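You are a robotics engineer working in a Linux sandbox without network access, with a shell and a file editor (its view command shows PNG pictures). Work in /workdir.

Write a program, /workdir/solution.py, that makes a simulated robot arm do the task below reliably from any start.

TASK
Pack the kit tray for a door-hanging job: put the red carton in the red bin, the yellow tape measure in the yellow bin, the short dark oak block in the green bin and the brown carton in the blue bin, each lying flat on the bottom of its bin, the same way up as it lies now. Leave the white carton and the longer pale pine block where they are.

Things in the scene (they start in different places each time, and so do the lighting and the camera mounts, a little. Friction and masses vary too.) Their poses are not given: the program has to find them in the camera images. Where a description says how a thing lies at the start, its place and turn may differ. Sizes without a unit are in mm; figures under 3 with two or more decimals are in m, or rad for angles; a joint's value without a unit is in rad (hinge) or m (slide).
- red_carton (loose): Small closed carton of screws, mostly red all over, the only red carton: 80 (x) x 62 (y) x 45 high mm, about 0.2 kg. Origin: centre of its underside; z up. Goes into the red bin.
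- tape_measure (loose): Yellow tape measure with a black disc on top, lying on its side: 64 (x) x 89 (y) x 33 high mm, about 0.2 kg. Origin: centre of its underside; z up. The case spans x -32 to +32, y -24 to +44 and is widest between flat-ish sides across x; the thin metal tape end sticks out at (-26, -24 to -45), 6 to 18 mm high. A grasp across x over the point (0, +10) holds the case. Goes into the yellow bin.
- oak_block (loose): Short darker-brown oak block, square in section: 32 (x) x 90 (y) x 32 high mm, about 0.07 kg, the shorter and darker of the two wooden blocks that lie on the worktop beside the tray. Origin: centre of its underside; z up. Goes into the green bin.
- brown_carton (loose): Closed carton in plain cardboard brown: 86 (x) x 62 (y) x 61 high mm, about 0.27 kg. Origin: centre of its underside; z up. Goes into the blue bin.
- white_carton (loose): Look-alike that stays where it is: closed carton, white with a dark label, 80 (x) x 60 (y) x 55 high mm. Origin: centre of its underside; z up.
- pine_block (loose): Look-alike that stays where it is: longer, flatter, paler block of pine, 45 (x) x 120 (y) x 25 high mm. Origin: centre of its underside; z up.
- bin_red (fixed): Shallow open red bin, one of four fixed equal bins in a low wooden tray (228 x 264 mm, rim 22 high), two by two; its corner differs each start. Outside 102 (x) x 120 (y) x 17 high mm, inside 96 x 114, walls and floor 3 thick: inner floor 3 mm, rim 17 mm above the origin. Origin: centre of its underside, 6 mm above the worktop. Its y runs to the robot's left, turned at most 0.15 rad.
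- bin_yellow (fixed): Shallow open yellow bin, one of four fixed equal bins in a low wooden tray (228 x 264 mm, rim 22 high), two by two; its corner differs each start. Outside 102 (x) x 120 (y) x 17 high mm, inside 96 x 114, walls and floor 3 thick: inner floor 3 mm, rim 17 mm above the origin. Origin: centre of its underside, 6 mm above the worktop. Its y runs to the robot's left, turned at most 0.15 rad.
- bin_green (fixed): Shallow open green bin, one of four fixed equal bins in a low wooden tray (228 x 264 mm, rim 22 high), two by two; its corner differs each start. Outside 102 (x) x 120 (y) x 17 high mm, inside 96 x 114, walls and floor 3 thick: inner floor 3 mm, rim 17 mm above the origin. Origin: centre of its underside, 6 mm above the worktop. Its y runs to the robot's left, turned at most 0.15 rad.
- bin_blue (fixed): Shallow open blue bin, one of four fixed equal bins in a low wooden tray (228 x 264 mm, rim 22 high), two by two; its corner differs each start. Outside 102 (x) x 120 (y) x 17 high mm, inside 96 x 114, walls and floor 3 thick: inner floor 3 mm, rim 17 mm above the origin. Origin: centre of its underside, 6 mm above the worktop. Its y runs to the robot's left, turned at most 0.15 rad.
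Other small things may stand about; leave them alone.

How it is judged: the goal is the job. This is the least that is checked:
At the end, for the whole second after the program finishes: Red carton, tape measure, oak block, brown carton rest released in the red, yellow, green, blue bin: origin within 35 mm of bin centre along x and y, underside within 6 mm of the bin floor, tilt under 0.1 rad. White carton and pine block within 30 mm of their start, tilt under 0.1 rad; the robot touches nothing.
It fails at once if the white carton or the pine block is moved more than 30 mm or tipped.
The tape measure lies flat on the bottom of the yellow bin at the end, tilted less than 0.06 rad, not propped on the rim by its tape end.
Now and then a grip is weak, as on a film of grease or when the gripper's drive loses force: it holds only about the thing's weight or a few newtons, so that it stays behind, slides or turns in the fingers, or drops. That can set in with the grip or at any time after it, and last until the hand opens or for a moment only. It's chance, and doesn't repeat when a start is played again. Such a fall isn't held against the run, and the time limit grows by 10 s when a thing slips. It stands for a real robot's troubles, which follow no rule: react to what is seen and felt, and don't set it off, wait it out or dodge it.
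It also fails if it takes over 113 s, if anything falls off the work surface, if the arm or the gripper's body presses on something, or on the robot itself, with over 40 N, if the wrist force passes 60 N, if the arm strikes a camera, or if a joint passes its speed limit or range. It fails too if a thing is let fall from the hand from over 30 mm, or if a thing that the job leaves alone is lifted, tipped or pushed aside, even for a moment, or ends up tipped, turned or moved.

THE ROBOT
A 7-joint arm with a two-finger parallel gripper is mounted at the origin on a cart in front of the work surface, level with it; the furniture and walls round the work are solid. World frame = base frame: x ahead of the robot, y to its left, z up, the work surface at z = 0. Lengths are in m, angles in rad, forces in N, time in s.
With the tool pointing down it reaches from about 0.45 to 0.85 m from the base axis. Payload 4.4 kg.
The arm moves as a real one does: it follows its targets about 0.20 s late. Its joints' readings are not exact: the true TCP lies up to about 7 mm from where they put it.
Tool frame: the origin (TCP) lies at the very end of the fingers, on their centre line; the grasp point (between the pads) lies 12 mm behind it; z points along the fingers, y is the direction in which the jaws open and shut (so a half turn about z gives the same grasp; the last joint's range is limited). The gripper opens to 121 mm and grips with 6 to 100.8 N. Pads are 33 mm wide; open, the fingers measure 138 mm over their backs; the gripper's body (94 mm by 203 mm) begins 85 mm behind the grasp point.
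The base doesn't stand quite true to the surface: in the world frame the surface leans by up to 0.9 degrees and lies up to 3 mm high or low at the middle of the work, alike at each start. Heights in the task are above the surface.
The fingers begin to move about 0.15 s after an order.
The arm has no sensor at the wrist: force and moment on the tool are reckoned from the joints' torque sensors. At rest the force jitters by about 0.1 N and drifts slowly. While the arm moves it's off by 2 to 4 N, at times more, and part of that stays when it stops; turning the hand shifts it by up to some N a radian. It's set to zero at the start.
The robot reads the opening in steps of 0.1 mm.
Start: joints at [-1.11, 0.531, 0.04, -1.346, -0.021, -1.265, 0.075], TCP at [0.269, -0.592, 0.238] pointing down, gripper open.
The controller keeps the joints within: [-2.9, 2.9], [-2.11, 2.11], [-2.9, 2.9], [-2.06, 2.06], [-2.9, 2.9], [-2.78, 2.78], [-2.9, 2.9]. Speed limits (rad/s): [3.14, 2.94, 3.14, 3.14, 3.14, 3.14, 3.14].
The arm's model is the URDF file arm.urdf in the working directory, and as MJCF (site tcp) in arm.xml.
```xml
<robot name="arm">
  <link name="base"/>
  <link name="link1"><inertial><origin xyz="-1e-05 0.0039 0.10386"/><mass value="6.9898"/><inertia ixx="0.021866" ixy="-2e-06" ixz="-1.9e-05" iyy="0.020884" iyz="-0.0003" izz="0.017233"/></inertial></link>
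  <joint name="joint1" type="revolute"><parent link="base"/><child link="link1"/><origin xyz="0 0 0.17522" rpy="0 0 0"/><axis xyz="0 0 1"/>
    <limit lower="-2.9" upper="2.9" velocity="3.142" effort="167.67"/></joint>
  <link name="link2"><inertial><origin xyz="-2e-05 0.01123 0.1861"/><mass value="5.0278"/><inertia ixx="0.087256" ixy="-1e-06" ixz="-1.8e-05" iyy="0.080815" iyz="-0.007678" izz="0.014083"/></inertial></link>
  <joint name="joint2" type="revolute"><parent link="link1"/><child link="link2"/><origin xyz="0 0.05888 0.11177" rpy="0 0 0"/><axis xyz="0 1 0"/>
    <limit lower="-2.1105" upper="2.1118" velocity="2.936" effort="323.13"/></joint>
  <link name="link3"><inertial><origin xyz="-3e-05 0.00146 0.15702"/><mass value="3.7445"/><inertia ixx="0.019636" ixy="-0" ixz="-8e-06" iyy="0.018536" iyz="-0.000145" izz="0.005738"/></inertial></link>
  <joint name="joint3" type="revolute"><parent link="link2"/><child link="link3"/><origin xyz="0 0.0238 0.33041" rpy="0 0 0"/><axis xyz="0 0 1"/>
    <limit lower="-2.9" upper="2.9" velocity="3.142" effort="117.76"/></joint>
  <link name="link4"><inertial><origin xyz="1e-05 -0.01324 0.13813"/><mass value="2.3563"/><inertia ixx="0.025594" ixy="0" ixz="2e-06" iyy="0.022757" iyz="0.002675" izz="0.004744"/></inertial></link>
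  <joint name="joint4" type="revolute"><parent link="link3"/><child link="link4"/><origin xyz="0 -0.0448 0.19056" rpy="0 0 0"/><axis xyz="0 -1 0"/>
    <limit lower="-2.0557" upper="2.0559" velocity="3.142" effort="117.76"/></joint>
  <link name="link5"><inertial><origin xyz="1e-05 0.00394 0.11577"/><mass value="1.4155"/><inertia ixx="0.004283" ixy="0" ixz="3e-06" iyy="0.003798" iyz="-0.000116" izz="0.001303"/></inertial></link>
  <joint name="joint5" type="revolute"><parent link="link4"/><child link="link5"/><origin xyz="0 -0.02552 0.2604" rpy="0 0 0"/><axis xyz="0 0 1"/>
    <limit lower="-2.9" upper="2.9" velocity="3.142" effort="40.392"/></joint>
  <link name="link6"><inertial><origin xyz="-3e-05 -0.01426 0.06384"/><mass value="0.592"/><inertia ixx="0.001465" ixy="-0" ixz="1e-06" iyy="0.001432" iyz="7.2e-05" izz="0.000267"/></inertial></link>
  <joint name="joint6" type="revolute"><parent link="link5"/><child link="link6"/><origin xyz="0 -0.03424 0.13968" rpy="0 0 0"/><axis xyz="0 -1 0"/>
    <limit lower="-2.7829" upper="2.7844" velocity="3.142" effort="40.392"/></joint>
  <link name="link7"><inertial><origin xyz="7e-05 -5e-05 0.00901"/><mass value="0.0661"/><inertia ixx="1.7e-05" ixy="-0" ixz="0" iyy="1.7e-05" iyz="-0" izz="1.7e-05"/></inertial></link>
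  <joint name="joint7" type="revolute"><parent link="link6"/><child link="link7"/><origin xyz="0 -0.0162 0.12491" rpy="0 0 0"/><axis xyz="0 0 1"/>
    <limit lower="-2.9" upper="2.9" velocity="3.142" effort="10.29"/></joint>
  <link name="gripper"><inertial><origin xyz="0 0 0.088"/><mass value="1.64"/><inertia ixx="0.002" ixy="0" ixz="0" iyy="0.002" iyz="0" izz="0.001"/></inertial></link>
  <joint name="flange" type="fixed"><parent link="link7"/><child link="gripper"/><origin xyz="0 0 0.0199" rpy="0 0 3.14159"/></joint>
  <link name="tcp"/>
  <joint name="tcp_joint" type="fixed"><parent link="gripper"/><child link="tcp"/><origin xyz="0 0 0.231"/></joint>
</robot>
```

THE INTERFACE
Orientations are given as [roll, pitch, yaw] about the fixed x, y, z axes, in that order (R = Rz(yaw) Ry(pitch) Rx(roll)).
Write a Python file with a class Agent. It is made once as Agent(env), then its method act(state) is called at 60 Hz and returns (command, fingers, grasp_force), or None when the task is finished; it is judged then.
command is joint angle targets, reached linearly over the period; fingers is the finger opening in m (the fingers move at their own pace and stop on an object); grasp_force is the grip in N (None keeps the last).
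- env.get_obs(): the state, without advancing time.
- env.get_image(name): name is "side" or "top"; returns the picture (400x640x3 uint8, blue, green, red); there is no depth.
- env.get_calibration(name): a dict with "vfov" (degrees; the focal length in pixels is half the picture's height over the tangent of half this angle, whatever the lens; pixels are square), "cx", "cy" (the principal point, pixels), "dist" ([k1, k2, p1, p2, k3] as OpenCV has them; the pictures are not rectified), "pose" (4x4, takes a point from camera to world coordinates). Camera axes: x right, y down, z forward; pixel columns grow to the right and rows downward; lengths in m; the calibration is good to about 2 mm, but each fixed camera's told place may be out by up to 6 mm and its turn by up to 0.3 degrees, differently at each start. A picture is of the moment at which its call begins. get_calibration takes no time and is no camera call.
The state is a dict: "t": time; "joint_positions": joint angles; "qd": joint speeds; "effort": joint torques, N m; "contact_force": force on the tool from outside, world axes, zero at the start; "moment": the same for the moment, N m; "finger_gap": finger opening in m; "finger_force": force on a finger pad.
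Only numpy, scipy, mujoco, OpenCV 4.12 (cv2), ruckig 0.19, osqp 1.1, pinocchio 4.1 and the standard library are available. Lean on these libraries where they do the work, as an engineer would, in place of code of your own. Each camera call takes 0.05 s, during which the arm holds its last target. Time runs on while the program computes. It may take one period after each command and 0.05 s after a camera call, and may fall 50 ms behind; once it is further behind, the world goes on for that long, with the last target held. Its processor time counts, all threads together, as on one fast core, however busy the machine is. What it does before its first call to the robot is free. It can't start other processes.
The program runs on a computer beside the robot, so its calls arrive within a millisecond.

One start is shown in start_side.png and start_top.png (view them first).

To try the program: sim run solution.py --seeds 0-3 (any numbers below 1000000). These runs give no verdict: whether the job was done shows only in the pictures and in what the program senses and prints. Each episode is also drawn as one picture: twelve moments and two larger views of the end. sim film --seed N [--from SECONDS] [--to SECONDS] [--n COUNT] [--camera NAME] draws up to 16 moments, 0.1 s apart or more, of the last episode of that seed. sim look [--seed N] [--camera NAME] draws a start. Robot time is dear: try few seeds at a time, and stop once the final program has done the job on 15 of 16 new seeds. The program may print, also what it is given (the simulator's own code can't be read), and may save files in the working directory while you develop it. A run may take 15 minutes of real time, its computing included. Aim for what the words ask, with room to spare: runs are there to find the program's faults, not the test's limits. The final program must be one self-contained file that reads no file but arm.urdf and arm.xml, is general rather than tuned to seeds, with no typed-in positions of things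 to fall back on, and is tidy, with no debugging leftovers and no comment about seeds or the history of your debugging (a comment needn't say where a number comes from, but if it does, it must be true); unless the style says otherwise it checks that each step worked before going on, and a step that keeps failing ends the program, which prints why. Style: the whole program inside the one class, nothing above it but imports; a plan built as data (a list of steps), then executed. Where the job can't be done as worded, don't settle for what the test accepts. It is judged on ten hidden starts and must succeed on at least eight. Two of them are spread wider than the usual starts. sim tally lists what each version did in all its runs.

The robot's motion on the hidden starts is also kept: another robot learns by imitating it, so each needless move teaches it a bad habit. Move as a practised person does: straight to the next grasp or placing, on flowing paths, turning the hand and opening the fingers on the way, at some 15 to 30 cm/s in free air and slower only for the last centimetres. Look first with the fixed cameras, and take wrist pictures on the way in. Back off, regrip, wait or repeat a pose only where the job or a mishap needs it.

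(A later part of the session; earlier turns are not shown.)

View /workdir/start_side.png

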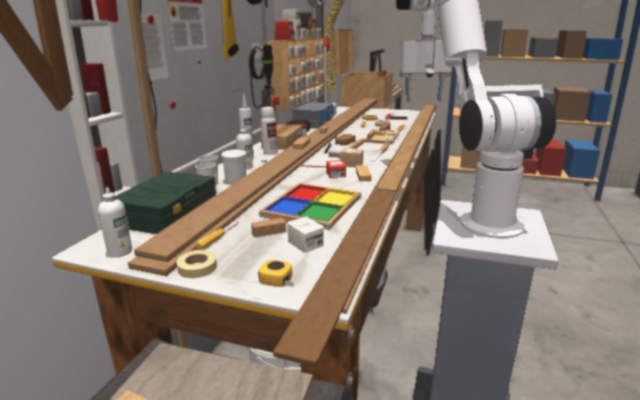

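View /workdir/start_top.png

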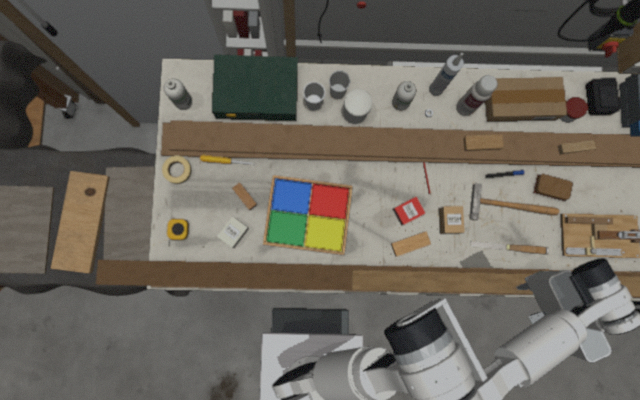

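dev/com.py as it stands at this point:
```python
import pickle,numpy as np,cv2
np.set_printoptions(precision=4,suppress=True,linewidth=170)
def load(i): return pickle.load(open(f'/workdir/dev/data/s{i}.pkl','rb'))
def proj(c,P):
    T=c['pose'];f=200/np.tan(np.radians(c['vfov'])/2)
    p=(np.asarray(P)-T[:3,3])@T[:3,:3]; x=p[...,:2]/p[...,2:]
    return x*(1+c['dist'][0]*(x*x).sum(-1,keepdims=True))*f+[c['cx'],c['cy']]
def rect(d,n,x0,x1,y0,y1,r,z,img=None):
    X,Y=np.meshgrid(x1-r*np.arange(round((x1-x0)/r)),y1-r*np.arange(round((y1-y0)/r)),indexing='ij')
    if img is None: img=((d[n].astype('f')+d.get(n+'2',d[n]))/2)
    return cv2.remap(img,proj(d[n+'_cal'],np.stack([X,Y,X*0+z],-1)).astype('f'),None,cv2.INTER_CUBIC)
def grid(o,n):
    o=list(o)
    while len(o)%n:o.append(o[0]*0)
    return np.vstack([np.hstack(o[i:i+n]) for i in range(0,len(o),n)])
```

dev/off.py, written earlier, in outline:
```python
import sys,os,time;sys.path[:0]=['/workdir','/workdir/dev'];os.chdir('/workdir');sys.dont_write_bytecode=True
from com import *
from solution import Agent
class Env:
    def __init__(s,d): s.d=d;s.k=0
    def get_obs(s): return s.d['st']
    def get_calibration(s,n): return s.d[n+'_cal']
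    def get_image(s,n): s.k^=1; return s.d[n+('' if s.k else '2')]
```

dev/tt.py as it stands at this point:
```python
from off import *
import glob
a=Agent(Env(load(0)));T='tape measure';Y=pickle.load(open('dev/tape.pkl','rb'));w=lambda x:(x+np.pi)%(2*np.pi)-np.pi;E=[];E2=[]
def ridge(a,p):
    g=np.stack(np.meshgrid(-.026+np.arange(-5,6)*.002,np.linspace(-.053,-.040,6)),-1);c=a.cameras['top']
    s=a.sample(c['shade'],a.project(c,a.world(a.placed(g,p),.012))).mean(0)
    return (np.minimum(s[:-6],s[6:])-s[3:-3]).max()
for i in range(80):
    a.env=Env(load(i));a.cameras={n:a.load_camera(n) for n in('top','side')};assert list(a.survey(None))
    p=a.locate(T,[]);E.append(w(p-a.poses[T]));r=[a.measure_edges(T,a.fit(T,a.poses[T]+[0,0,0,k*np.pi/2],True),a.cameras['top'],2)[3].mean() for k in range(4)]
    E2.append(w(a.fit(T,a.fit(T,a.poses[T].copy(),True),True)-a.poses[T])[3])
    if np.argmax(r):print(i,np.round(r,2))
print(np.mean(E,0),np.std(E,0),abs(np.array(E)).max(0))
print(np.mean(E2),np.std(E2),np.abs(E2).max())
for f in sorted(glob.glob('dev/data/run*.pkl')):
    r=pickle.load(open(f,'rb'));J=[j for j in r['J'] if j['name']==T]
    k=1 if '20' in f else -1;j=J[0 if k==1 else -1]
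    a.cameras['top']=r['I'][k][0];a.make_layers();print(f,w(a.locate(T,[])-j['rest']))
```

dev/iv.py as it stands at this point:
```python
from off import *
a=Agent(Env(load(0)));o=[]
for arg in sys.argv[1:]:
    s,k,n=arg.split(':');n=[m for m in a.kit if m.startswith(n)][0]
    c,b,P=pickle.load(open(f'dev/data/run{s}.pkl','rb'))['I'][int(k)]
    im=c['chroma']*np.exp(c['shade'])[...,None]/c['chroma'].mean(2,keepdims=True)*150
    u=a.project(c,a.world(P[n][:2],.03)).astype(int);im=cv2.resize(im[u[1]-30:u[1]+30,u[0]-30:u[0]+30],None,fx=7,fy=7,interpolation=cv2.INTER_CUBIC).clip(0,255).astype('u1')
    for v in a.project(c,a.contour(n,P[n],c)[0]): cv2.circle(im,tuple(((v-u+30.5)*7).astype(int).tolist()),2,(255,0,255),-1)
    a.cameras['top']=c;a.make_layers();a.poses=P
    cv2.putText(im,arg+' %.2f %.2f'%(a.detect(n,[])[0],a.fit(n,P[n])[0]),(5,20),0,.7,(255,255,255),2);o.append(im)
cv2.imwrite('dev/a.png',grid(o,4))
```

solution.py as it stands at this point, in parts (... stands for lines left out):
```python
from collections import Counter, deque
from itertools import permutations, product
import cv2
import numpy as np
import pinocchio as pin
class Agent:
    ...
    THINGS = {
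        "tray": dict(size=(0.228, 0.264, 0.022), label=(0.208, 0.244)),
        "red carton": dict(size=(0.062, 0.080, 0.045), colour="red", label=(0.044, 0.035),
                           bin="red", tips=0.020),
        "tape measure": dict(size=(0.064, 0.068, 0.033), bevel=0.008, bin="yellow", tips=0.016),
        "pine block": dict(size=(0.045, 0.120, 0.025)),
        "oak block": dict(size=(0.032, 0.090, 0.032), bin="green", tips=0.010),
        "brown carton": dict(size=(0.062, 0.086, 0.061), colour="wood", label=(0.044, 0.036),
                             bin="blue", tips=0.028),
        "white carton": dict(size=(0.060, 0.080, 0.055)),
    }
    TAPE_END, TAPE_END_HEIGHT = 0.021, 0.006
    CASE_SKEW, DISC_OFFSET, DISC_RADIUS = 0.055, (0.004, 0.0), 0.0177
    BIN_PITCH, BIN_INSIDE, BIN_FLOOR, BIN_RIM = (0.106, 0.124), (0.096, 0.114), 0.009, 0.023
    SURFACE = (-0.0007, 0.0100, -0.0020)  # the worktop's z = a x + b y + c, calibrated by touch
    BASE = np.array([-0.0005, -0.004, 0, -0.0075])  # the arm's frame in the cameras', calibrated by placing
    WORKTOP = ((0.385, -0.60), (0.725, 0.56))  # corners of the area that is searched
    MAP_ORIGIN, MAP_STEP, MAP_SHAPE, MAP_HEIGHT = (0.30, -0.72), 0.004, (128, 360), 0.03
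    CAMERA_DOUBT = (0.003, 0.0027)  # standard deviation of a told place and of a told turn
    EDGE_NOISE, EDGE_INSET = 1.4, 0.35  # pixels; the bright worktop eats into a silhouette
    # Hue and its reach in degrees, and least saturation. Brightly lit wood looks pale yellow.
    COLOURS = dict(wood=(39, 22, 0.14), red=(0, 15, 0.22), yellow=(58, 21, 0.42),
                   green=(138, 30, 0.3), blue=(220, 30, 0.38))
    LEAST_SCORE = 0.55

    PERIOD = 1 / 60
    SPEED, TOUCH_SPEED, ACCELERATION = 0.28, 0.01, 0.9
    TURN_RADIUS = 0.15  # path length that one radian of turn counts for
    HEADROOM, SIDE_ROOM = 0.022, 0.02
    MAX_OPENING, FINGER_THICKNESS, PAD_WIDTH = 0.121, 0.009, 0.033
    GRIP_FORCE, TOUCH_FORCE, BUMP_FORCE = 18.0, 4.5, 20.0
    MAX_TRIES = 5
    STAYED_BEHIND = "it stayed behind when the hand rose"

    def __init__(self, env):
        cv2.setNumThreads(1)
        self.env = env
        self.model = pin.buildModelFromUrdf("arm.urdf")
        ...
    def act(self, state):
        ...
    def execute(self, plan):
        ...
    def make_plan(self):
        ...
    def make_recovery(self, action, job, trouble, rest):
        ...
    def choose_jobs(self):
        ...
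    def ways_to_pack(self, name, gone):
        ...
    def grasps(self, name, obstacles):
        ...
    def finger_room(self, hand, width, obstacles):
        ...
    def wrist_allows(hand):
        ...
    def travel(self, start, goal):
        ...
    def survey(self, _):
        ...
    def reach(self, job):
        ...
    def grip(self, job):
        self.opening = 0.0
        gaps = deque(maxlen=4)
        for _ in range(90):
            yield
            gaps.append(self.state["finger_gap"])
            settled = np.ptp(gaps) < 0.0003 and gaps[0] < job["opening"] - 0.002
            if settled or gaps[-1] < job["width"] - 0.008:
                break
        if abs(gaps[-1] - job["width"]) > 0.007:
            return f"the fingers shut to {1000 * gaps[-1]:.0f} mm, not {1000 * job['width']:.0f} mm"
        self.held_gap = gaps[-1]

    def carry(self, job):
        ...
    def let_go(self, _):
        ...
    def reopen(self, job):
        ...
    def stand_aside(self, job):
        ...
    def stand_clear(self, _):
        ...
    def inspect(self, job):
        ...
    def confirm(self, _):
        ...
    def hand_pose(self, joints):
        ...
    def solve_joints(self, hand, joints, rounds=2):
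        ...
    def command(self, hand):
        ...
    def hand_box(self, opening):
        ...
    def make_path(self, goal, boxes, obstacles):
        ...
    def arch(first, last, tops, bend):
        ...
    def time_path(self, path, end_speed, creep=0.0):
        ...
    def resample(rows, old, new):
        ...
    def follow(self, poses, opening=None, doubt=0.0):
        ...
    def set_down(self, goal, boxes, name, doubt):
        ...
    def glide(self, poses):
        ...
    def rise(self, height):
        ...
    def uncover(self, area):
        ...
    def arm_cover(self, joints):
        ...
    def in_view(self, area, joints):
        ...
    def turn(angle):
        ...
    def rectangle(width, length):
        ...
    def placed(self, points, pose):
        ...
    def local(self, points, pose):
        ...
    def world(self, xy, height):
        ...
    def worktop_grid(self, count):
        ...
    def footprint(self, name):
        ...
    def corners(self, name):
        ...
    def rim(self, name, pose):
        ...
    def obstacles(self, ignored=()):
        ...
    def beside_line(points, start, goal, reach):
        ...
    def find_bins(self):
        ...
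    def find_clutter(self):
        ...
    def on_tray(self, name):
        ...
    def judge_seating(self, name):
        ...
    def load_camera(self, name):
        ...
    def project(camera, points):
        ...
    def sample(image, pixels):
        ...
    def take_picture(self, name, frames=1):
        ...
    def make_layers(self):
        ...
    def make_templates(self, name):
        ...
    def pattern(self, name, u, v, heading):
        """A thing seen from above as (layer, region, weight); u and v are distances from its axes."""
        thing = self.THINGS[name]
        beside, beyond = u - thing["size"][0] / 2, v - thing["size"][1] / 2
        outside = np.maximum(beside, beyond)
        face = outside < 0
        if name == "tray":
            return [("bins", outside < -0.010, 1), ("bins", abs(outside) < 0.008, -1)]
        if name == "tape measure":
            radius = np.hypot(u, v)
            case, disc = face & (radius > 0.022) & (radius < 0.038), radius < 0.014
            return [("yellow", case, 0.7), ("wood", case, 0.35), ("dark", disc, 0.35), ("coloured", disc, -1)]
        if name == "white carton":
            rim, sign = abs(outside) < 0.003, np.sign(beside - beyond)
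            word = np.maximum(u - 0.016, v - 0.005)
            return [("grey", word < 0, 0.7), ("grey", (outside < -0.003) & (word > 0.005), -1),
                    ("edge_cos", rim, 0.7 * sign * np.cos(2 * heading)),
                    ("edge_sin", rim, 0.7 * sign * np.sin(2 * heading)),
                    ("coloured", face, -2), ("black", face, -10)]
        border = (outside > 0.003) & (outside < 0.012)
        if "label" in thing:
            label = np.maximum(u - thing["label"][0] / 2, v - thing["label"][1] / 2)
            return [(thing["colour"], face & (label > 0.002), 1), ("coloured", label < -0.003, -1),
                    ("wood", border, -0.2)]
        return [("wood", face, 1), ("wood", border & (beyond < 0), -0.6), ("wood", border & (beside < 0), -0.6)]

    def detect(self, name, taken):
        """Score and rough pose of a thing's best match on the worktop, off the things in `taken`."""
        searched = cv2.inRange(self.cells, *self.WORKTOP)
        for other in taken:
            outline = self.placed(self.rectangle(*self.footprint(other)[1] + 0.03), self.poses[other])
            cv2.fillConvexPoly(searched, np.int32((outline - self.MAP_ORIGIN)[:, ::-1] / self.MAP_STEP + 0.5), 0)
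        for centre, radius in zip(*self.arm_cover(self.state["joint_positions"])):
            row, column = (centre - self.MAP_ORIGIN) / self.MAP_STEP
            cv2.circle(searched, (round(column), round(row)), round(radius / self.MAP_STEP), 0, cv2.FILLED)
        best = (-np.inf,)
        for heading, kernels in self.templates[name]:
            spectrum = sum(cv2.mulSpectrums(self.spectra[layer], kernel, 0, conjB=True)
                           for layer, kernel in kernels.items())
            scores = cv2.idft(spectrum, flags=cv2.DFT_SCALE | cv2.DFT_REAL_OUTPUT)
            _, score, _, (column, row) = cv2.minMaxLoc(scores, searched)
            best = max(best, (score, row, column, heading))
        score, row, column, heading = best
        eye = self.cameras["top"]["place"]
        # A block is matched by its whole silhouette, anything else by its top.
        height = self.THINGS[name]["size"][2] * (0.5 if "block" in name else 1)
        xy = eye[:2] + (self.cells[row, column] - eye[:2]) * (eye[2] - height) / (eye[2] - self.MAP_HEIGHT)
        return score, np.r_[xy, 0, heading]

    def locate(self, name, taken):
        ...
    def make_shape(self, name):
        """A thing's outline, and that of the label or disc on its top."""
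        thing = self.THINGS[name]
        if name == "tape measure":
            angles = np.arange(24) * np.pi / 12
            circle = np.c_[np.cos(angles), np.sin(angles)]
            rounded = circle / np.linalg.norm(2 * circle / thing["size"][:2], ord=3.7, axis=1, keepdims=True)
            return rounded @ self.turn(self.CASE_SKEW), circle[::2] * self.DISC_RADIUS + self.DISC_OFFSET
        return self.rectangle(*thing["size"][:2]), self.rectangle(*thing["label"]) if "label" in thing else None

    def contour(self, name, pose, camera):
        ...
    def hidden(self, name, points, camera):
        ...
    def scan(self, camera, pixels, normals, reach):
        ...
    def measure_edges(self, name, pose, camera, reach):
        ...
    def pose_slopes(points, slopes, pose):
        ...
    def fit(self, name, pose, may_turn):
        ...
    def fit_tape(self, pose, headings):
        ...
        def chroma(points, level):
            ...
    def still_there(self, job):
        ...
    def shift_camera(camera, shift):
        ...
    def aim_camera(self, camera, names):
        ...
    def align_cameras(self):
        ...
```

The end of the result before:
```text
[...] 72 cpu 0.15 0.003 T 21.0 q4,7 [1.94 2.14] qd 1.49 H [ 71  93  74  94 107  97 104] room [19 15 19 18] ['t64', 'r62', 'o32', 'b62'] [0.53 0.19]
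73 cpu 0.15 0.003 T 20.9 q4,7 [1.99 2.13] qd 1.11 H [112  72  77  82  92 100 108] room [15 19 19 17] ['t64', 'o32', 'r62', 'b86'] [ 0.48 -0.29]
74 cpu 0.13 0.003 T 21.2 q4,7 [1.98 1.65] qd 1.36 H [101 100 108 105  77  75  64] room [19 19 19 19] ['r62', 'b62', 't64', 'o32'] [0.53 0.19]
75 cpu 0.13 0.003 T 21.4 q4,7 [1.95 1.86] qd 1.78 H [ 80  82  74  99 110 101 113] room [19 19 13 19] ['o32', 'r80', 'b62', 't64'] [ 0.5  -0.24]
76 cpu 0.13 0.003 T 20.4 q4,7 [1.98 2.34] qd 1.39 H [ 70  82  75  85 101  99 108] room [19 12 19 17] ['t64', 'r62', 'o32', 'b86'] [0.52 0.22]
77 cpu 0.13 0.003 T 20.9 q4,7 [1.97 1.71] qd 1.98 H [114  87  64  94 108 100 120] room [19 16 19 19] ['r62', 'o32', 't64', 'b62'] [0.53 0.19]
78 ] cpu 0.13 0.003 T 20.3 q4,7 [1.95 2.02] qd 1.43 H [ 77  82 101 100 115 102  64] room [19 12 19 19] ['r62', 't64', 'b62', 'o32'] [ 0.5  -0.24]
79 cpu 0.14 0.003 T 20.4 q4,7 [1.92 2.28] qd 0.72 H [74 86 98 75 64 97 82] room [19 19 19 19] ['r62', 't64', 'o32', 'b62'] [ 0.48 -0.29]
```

```bash
cd /workdir/dev; export OMP_NUM_THREADS=1; sed -i "s/a.fit(n,P\[n\])\[0\]/0/" iv.py; python iv.py 17:1:b 17:3:b 17:4:b 17:5:b 17:6:b 22:1:b 22:2:b 21:1:b; python - <<'E'
from com import *
import itertools,glob
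for f in sorted(glob.glob('data/run*.pkl')):
    r=pickle.load(open(f,'rb'));G=[np.array([x[1] for x in g]) for k,g in itertools.groupby(r['L'],lambda x:x[0]) if k=='carry']
    for j,g in zip(r['J'],G):
        if len(g)<70 or ('tape' in j['name'] and f[8:10] in('22','21','9.','8.')):print(f,j['name'],len(g),'\n  ff',g[:36:2,12].round(0),'\n  gap',(g[:36:2,11]*1e3).round(1),'\n  h',(g[:36:2,7]*1e3).round(),'\n  fz',g[:36:2,10].round())
E
```

View /workdir/dev/a.png

```text
data/run12.pkl red carton 65 
  ff [22. 22. 22. 22. 22.  0.  0.  0.  0.  0.  0.  0.  0.  0.  0.  0.  0.  0.] 
  gap [61.9 61.9 61.9 61.9 61.9 62.5 64.3 65.2 65.6 65.8 65.9 65.9 65.9 65.9 66.  66.  66.  66. ] 
  h [21. 21. 21. 21. 21. 21. 21. 21. 21. 22. 24. 27. 32. 36. 42. 48. 54. 59.] 
  fz [ 4.  4.  4.  6.  6.  1.  1.  0. -0. -1. -3. -3. -3. -3. -2. -2. -1. -0.]
data/run13.pkl red carton 66 
  ff [22. 22. 22. 22. 22.  0.  0.  0.  0.  0.  0.  0.  0.  0.  0.  0.  0.  0.] 
  gap [61.8 61.8 61.8 61.8 61.8 62.5 64.3 65.2 65.6 65.8 65.9 65.9 65.9 66.  66.  66.  66.  66. ] 
  h [21. 21. 21. 21. 21. 21. 21. 21. 21. 22. 24. 27. 31. 35. 40. 45. 50. 54.] 
  fz [ 6.  6.  6.  7.  7.  3.  2.  1.  1. -1. -1. -3. -3. -4. -2. -0.  0.  0.]
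data/run14.pkl brown carton 66 
  ff [22. 22. 22. 22. 22.  0.  0.  0.  0.  0.  0.  0.  0.  0.  0.  0.  0.  0.] 
  gap [62.3 62.3 62.3 62.3 62.3 62.8 64.5 65.3 65.6 65.8 65.9 65.9 65.9 65.9 66.  66.  66.  66. ] 
  h [29. 29. 29. 29. 29. 29. 29. 29. 29. 30. 32. 36. 39. 44. 49. 54. 59. 64.] 
  fz [ 5.  5.  5.  6.  6.  1.  1. -1. -2. -3. -4. -3. -2. -3. -2. -3. -2. -0.]
data/run15.pkl tape measure 66 
  ff [22. 22. 22. 22. 22.  0.  0.  0.  0.  0.  0.  0.  0.  0.  0.  0.  0.  0.] 
  gap [62.5 62.5 62.5 62.5 62.5 63.  65.4 66.7 67.4 67.7 67.8 67.9 67.9 67.9 68.  68.  68.  68. ] 
  h [16. 16. 16. 16. 16. 16. 16. 17. 17. 19. 21. 24. 28. 34. 39. 46. 53. 60.] 
  fz [ 7.  7.  7.  7.  7.  3.  3.  2.  1.  0. -0. -1. -2. -1. -2. -1. -1. -1.]
data/run18.pkl tape measure 49 
  ff [18. 18. 18. 18. 18. 18. 18. 18. 18. 18. 18. 18. 18. 18. 18. 18. 13.  0.] 
  gap [62.3 62.3 62.3 62.3 62.3 62.3 62.3 62.3 62.3 62.3 62.3 62.3 62.3 62.3 62.3 62.3 61.4 51.7] 
  h [17. 17. 17. 17. 17. 17. 17. 17. 17. 18. 20. 23. 28. 33. 39. 46. 53. 60.] 
  fz [ 4.  4.  4.  6.  5.  5.  5. -1. -1. -3. -4. -5. -5. -4. -5. -4. -1. -1.]
data/run20.pkl tape measure 69 
  ff [18. 18. 18. 18. 18. 18. 18. 18. 18. 18. 18. 18. 18.  0.  0.  0.  0.  0.] 
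  gap [62.4 62.4 62.4 62.4 62.4 62.4 62.4 62.3 62.3 62.2 61.9 61.6 59.6 49.3 38.3 27.3 16.2  8.1] 
  h [17. 17. 17. 17. 17. 17. 17. 17. 17. 19. 21. 24. 28. 33. 40. 46. 54. 61.] 
  fz [ 5.  5.  6.  7.  6.  5.  5.  2.  1. -1. -3. -3.  2. -4. -2. -1. -2. -1.]
data/run21.pkl tape measure 71 
  ff [18. 18. 18. 18. 18. 18. 18. 18. 18. 18. 18. 18. 18.  0.  0.  0.  0.  0.] 
  gap [62.7 62.7 62.7 62.7 62.7 62.3 62.3 62.3 62.2 62.  61.9 61.5 59.6 49.7 38.7 27.8 16.7  8.3] 
  h [17. 17. 17. 17. 17. 17. 17. 17. 17. 18. 21. 24. 28. 33. 39. 46. 52. 59.] 
  fz [ 5.  5.  5.  6.  6.  4.  4.  2.  1. -0. -2. -3.  2. -4. -3. -1. -2. -0.]
data/run21.pkl tape measure 229 
  ff [18. 18. 18. 18. 18. 18. 18. 18. 18. 18. 18. 18. 18. 18. 18. 18. 18. 18.] 
  gap [62.4 62.4 62.4 62.4 62.4 62.4 62.4 62.4 62.4 62.4 62.4 62.4 62.4 62.4 62.4 62.4 62.4 62.4] 
  h [17. 17. 17. 17. 17. 17. 17. 17. 17. 18. 20. 23. 27. 33. 39. 45. 52. 59.] 
  fz [ 3.  4.  3.  4.  4.  4.  4. -3. -3. -4. -6. -6. -6. -6. -5. -5. -5. -5.]
data/run22.pkl tape measure 71 
  ff [18. 18. 18. 18. 18. 18. 18. 18. 18. 18. 18. 18. 18.  0.  0.  0.  0.  0.] 
  gap [62.4 62.4 62.4 62.4 62.4 62.4 62.4 62.3 62.3 62.2 61.9 61.5 59.7 49.7 38.7 27.6 16.7  8.3] 
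  h [17. 17. 17. 17. 17. 17. 17. 17. 17. 19. 21. 24. 28. 33. 38. 44. 50. 55.] 
  fz [ 5.  4.  5.  6.  6.  4.  3.  1.  0. -1. -2. -3.  3. -3. -2. -1. -0.  0.]
data/run22.pkl tape measure 71 
  ff [18. 18. 18. 18. 19. 18. 18. 18. 18. 18. 18. 18. 18.  0.  0.  0.  0.  0.] 
  gap [62.5 62.5 62.5 62.5 62.3 62.4 62.4 62.3 62.3 62.2 61.9 61.5 59.6 49.6 38.6 27.6 16.7  8.3] 
  h [16. 16. 16. 16. 16. 16. 16. 17. 17. 19. 21. 24. 28. 33. 38. 44. 50. 55.] 
  fz [ 5.  5.  5.  5.  4.  4.  4.  2. -0. -1. -2. -2.  3. -1. -1. -0. -1.  0.]
data/run22.pkl tape measure 163 
  ff [18. 18. 18. 18. 18. 18. 18. 18. 18. 18. 18. 18. 18. 18. 18. 18. 18. 18.] 
  gap [62.5 62.5 62.5 62.5 62.5 62.5 62.5 62.5 62.5 62.5 62.5 62.5 62.5 62.5 62.5 62.5 62.5 62.5] 
  h [16. 16. 16. 16. 16. 16. 16. 17. 17. 18. 20. 23. 27. 32. 38. 44. 49. 55.] 
  fz [ 6.  5.  5.  5.  5.  5.  4. -1. -3. -4. -5. -6. -5. -3. -4. -4. -4. -4.]
data/run4.pkl oak block 46 
  ff [22. 22. 22. 22. 16.  5.  2.  2.  2.  2.  2.  2.  2.  2.  2.  0.  0.  0.] 
  gap [32.  32.  32.  32.  32.  32.  32.  32.  32.  32.  32.  32.  32.  32.  31.9 23.  12.3  6.1] 
  h [11. 11. 11. 11. 11. 11. 11. 11. 11. 12. 15. 18. 22. 26. 31. 36. 40. 44.] 
  fz [ 6.  5.  5.  7.  2.  2.  1.  0. -0. -2. -3. -3. -2. -2. -2. -0. -0. -0.]
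data/run5.pkl tape measure 42 
  ff [22. 22. 22. 22. 22. 16. 15. 14. 14. 14. 14. 14. 14.  0.  0.  0.  0.  0.] 
  gap [62.7 62.7 62.7 62.7 62.7 62.3 62.4 62.4 62.3 62.2 61.9 61.6 59.7 49.7 38.7 27.6 16.7  8.3] 
  h [17. 17. 17. 17. 17. 17. 17. 17. 17. 18. 21. 24. 28. 33. 39. 46. 53. 60.] 
  fz [ 4.  4.  3.  4.  5.  3.  3.  0. -1. -2. -3. -4.  2. -3. -3. -3. -2. -2.]
data/run8.pkl tape measure 174 
  ff [22. 22. 22. 22. 22. 22. 22. 22. 22. 22. 22. 22. 22. 22. 22. 22. 22. 22.] 
  gap [62.4 62.4 62.4 62.4 62.4 62.4 62.4 62.4 62.4 62.4 62.4 62.4 62.4 62.4 62.4 62.4 62.4 62.4] 
  h [17. 17. 17. 17. 17. 17. 17. 17. 17. 18. 20. 23. 27. 32. 38. 44. 51. 57.] 
  fz [ 5.  5.  5.  6.  6.  6.  5. -1. -2. -4. -5. -6. -6. -6. -5. -4. -4. -3.]
data/run9.pkl tape measure 162 
  ff [22. 22. 22. 22. 22. 22. 22. 22. 22. 22. 22. 22. 22. 22. 22. 22. 22. 22.] 
  gap [62.3 62.3 62.3 62.3 62.3 62.3 62.3 62.3 62.3 62.3 62.3 62.3 62.3 62.3 62.3 62.3 62.3 62.3] 
  h [17. 17. 17. 17. 17. 17. 17. 17. 17. 18. 20. 24. 28. 33. 38. 44. 50. 56.] 
  fz [ 4.  3.  4.  5.  5.  5.  4. -3. -4. -4. -5. -5. -4. -4. -5. -5. -5. -4.]
Traceback (most recent call last):
  File "/workdir/dev/iv.py", line 5, in <module>
    c,b,P=pickle.load(open(f'dev/data/run{s}.pkl','rb'))['I'][int(k)]
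          ~~~~~~~~~~~~~~~~~~~~~~~~~~~~~~~~~~~~~~~~~~~~~~~~~~~^^^^^^^^
IndexError: list index out of range
```

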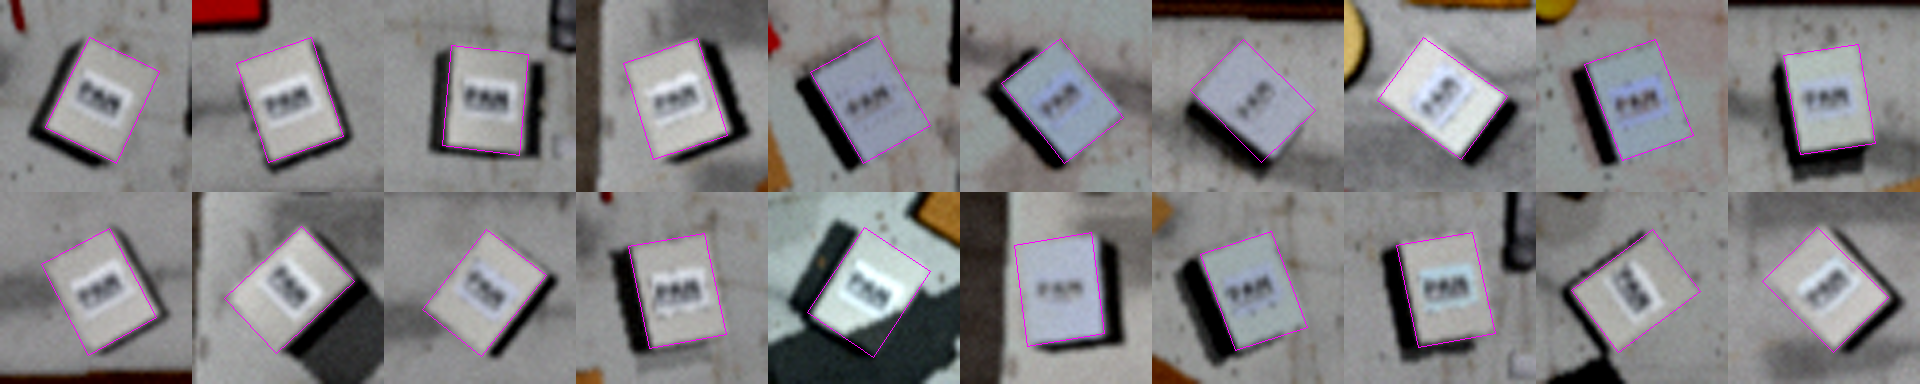

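```bash
cd /workdir/dev; export OMP_NUM_THREADS=1; python iv.py 17:1:b 17:3:b 17:4:b 17:5:b 22:1:b 22:2:b 22:3:b 21:1:b
```

View /workdir/dev/a.png

View /workdir/pics/film_117_22.png

View /workdir/pics/film_117_17.png

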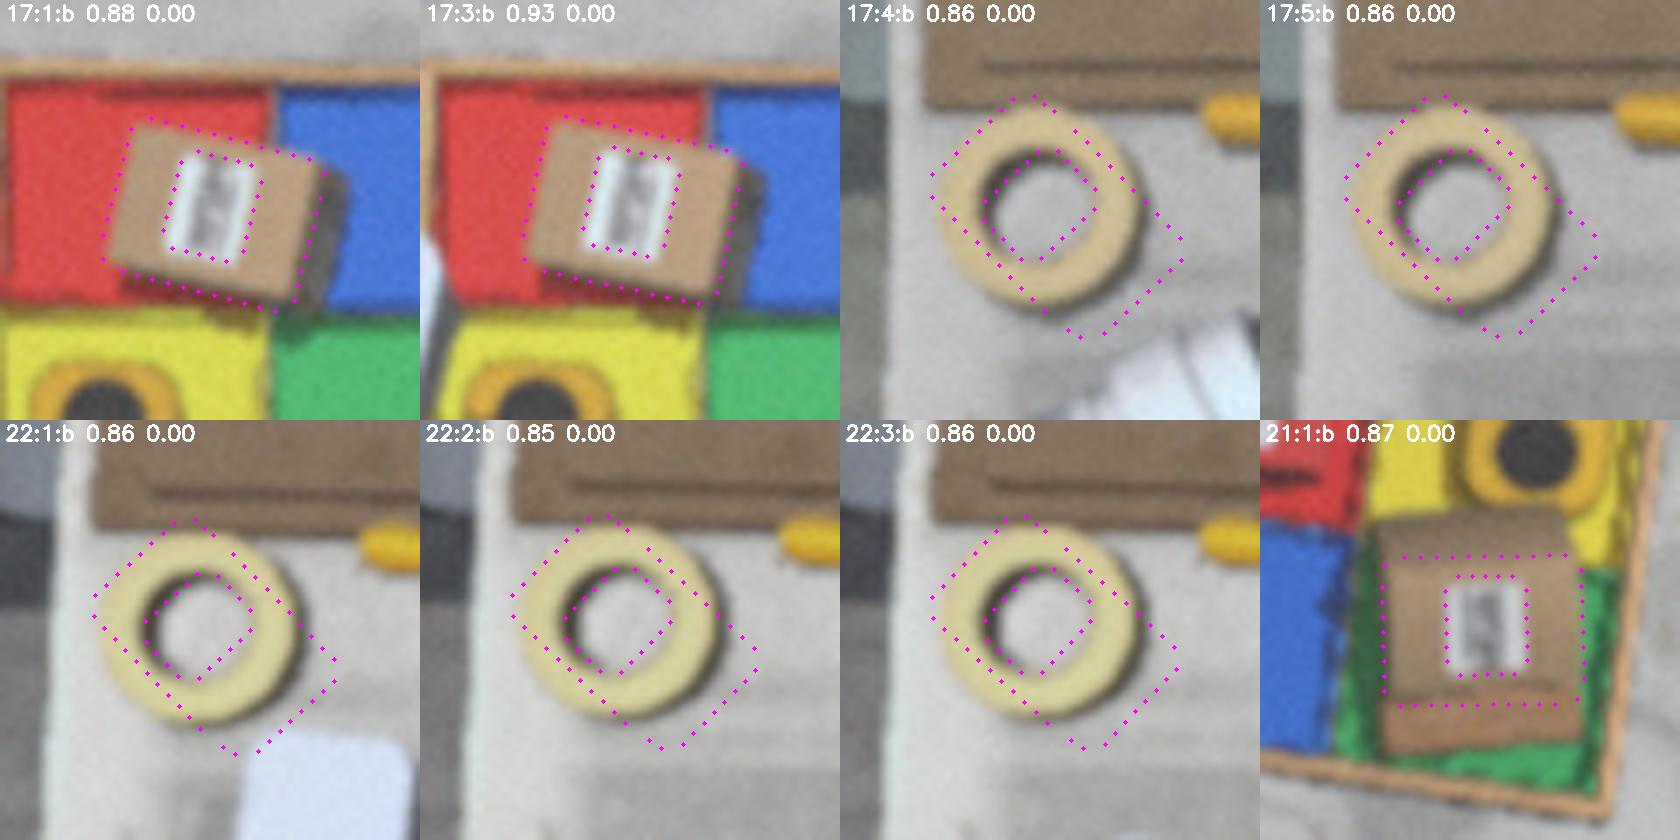

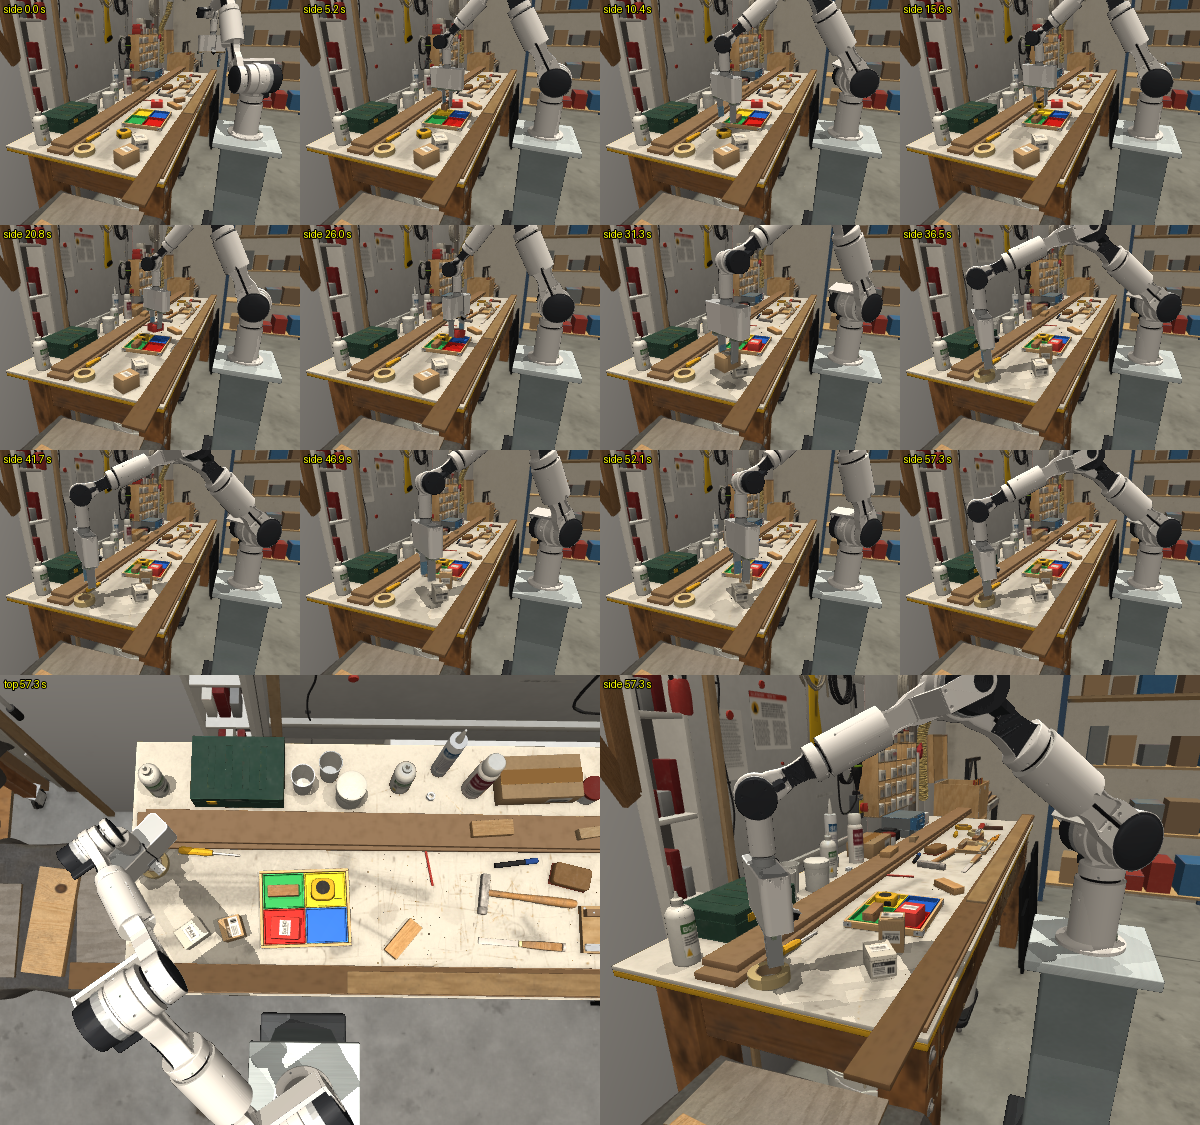

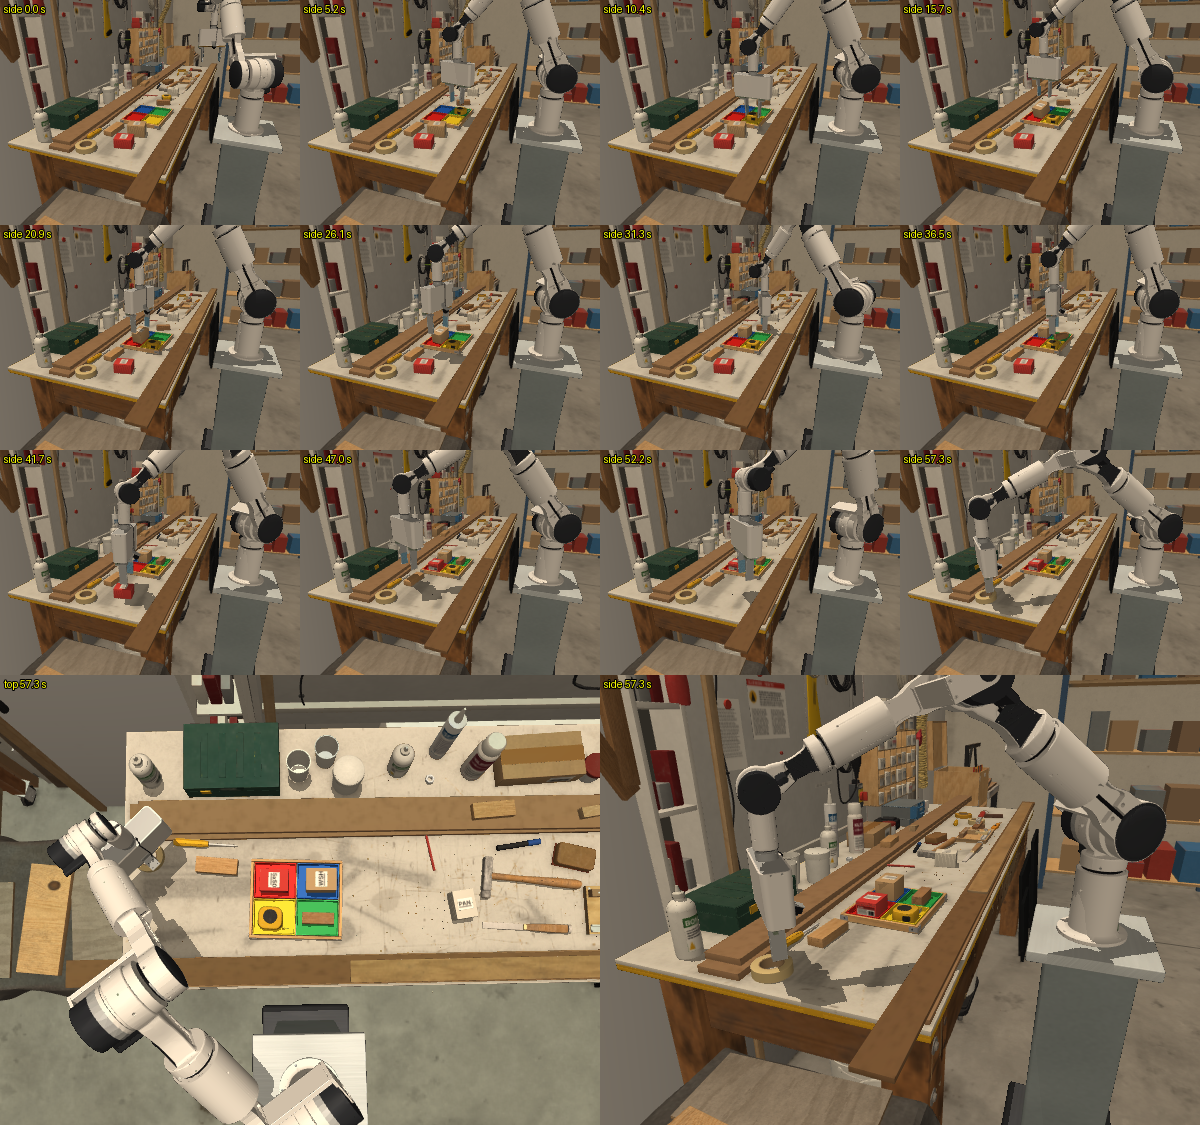

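```bash
cd /workdir; export OMP_NUM_THREADS=1 OPENBLAS_NUM_THREADS=1; python - <<'E'
s=open('solution.py').read()
def R(a,b):
    global s
    assert s.count(a)==1,a
    s=s.replace(a,b)
R('''            return [(thing["colour"], face & (label > 0.002), 1), ("coloured", label < -0.003, -1),
                    ("wood", border, -0.2)]
''','''            return [(thing["colour"], face & (label > 0.002), 0.7), ("coloured", label < -0.003, -1),
                    ("grey", word < 0, 0.35), ("grey", (label < -0.002) & (v > 0.011), -0.35)]
        border = (outside > 0.003) & (outside < 0.012)
''')
R('''        border = (outside > 0.003) & (outside < 0.012)
        if "label"''','''        if "label"''')
R("            word = np.maximum(u - 0.016, v - 0.005)\n","")
R("        face = outside < 0\n","        face = outside < 0\n        word = np.maximum(u - 0.016, v - 0.005)  # distance from the print on a carton's top\n")
R('''        searched = cv2.inRange(self.cells, *self.WORKTOP)
''','''        searched = cv2.inRange(self.cells, *self.WORKTOP)
        if name in self.poses:
            searched &= cv2.inRange(self.cells, self.poses[name][:2] - self.STRAY, self.poses[name][:2] + self.STRAY)
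''')
R("    LEAST_SCORE = 0.55\n","    LEAST_SCORE = 0.55\n    STRAY = 0.17  # how far from its last known place a thing is looked for\n")
R('''        if abs(gaps[-1] - job["width"]) > 0.007:''','''        leaning = 0.008 * self.on_tray(job["name"])  # a thing that leans on a rim feels wider
        if not -0.007 < gaps[-1] - job["width"] < 0.007 + leaning:''')
R("MAX_TRIES = 5","MAX_TRIES = 6")
open('solution.py','w').write(s)
E
cd dev; cat > mg.py <<'E'
from off import *
import glob
a=Agent(Env(load(0)));S=[];W={}
for i in range(80):
    a.env=Env(load(i));a.cameras={n:a.load_camera(n) for n in('top','side')};assert list(a.survey(None));P=a.poses;row=[]
    N=list(a.THINGS)
    for k,n in enumerate(N):
        a.STRAY=9;s=a.detect(n,N[:k])[0];s2,p=a.detect(n,N[:k+1]);row.append((s,s2,s-s2));W.setdefault(n,[]).append((s-s2,i,p[:2].round(2).tolist()))
    S.append(row)
S=np.array(S);print(N,S[...,0].min(0),S[...,1].max(0),S[...,2].min(0),sep='\n')
for n in W:print(n,sorted(W[n])[:3])
S=[]
for f in sorted(glob.glob('dev/data/run*.pkl')):
    r=pickle.load(open(f,'rb'));a.cameras['top']=r['I'][-1][0];a.make_layers();a.poses=r['bins'];a.STRAY=.03;print(f,np.round([a.detect(n,[])[0] for n in a.kit],2))
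E
python mg.py
```

```text
['tray', 'red carton', 'tape measure', 'pine block', 'oak block', 'brown carton', 'white carton']
[0.9076 0.6867 0.8048 0.9113 0.8853 0.8744 0.8008]
[0.284  0.4748 0.68   0.6847 0.6946 0.7866 0.746 ]
[0.6597 0.3367 0.325  0.2541 0.2356 0.2276 0.2153]
tray [(0.6596727669239044, 42, [0.55, -0.18]), (0.6633566617965698, 10, [0.52, -0.22]), (0.6634493470191956, 15, [0.55, -0.11])]
red carton [(0.33666619658470154, 20, [0.59, 0.28]), (0.40285494923591614, 24, [0.57, -0.5]), (0.46724817156791687, 32, [0.58, -0.5])]
tape measure [(0.32503968477249146, 23, [0.66, 0.44]), (0.3299987316131592, 11, [0.67, 0.45]), (0.3325578570365906, 25, [0.66, 0.45])]
pine block [(0.25408655405044556, 74, [0.47, 0.34]), (0.2676343321800232, 56, [0.47, -0.46]), (0.2787906527519226, 44, [0.63, -0.31])]
oak block [(0.2355813980102539, 50, [0.47, 0.45]), (0.2508057951927185, 53, [0.62, -0.25]), (0.2517644166946411, 77, [0.61, -0.23])]
brown carton [(0.22757655382156372, 58, [0.51, -0.28]), (0.23262447118759155, 11, [0.66, 0.44]), (0.24469423294067383, 45, [0.66, 0.44])]
white carton [(0.21533530950546265, 24, [0.42, 0.15]), (0.23013710975646973, 32, [0.4, -0.41]), (0.2536335587501526, 8, [0.41, 0.14])]
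dev/data/run0.pkl [1.03 1.05 0.95 0.82]
dev/data/run1.pkl [1.04 1.05 0.94 0.98]
dev/data/run10.pkl [1.05 1.05 0.95 0.87]
dev/data/run11.pkl [1.05 1.05 0.93 1.  ]
dev/data/run12.pkl [1.02 1.05 0.93 0.98]
dev/data/run13.pkl [ 1.04 -0.3   0.1  -0.82]
dev/data/run14.pkl [-0.29  1.05  0.93  0.98]
dev/data/run15.pkl [0.93 1.05 0.94 0.9 ]
dev/data/run16.pkl [0.97 1.05 0.96 1.  ]
dev/data/run17.pkl [1.02 1.05 0.96 0.95]
dev/data/run18.pkl [1.02 1.05 0.89 0.94]
dev/data/run19.pkl [1.05 1.05 0.94 0.97]
dev/data/run2.pkl [1.04 1.04 0.94 0.98]
dev/data/run20.pkl [1.05 1.03 0.99 1.05]
dev/data/run21.pkl [1.01 1.05 0.96 0.99]
dev/data/run22.pkl [ 0.94  1.05  0.95 -0.85]
dev/data/run3.pkl [1.05 1.05 0.96 0.95]
dev/data/run4.pkl [0.97 1.05 0.95 0.94]
dev/data/run5.pkl [0.93 1.05 0.92 0.96]
dev/data/run6.pkl [0.88 1.05 0.95 0.94]
dev/data/run7.pkl [1.   1.05 0.94 0.95]
dev/data/run8.pkl [1.01 1.05 0.95 0.98]
dev/data/run9.pkl [0.96 1.05 0.91 0.96]
```

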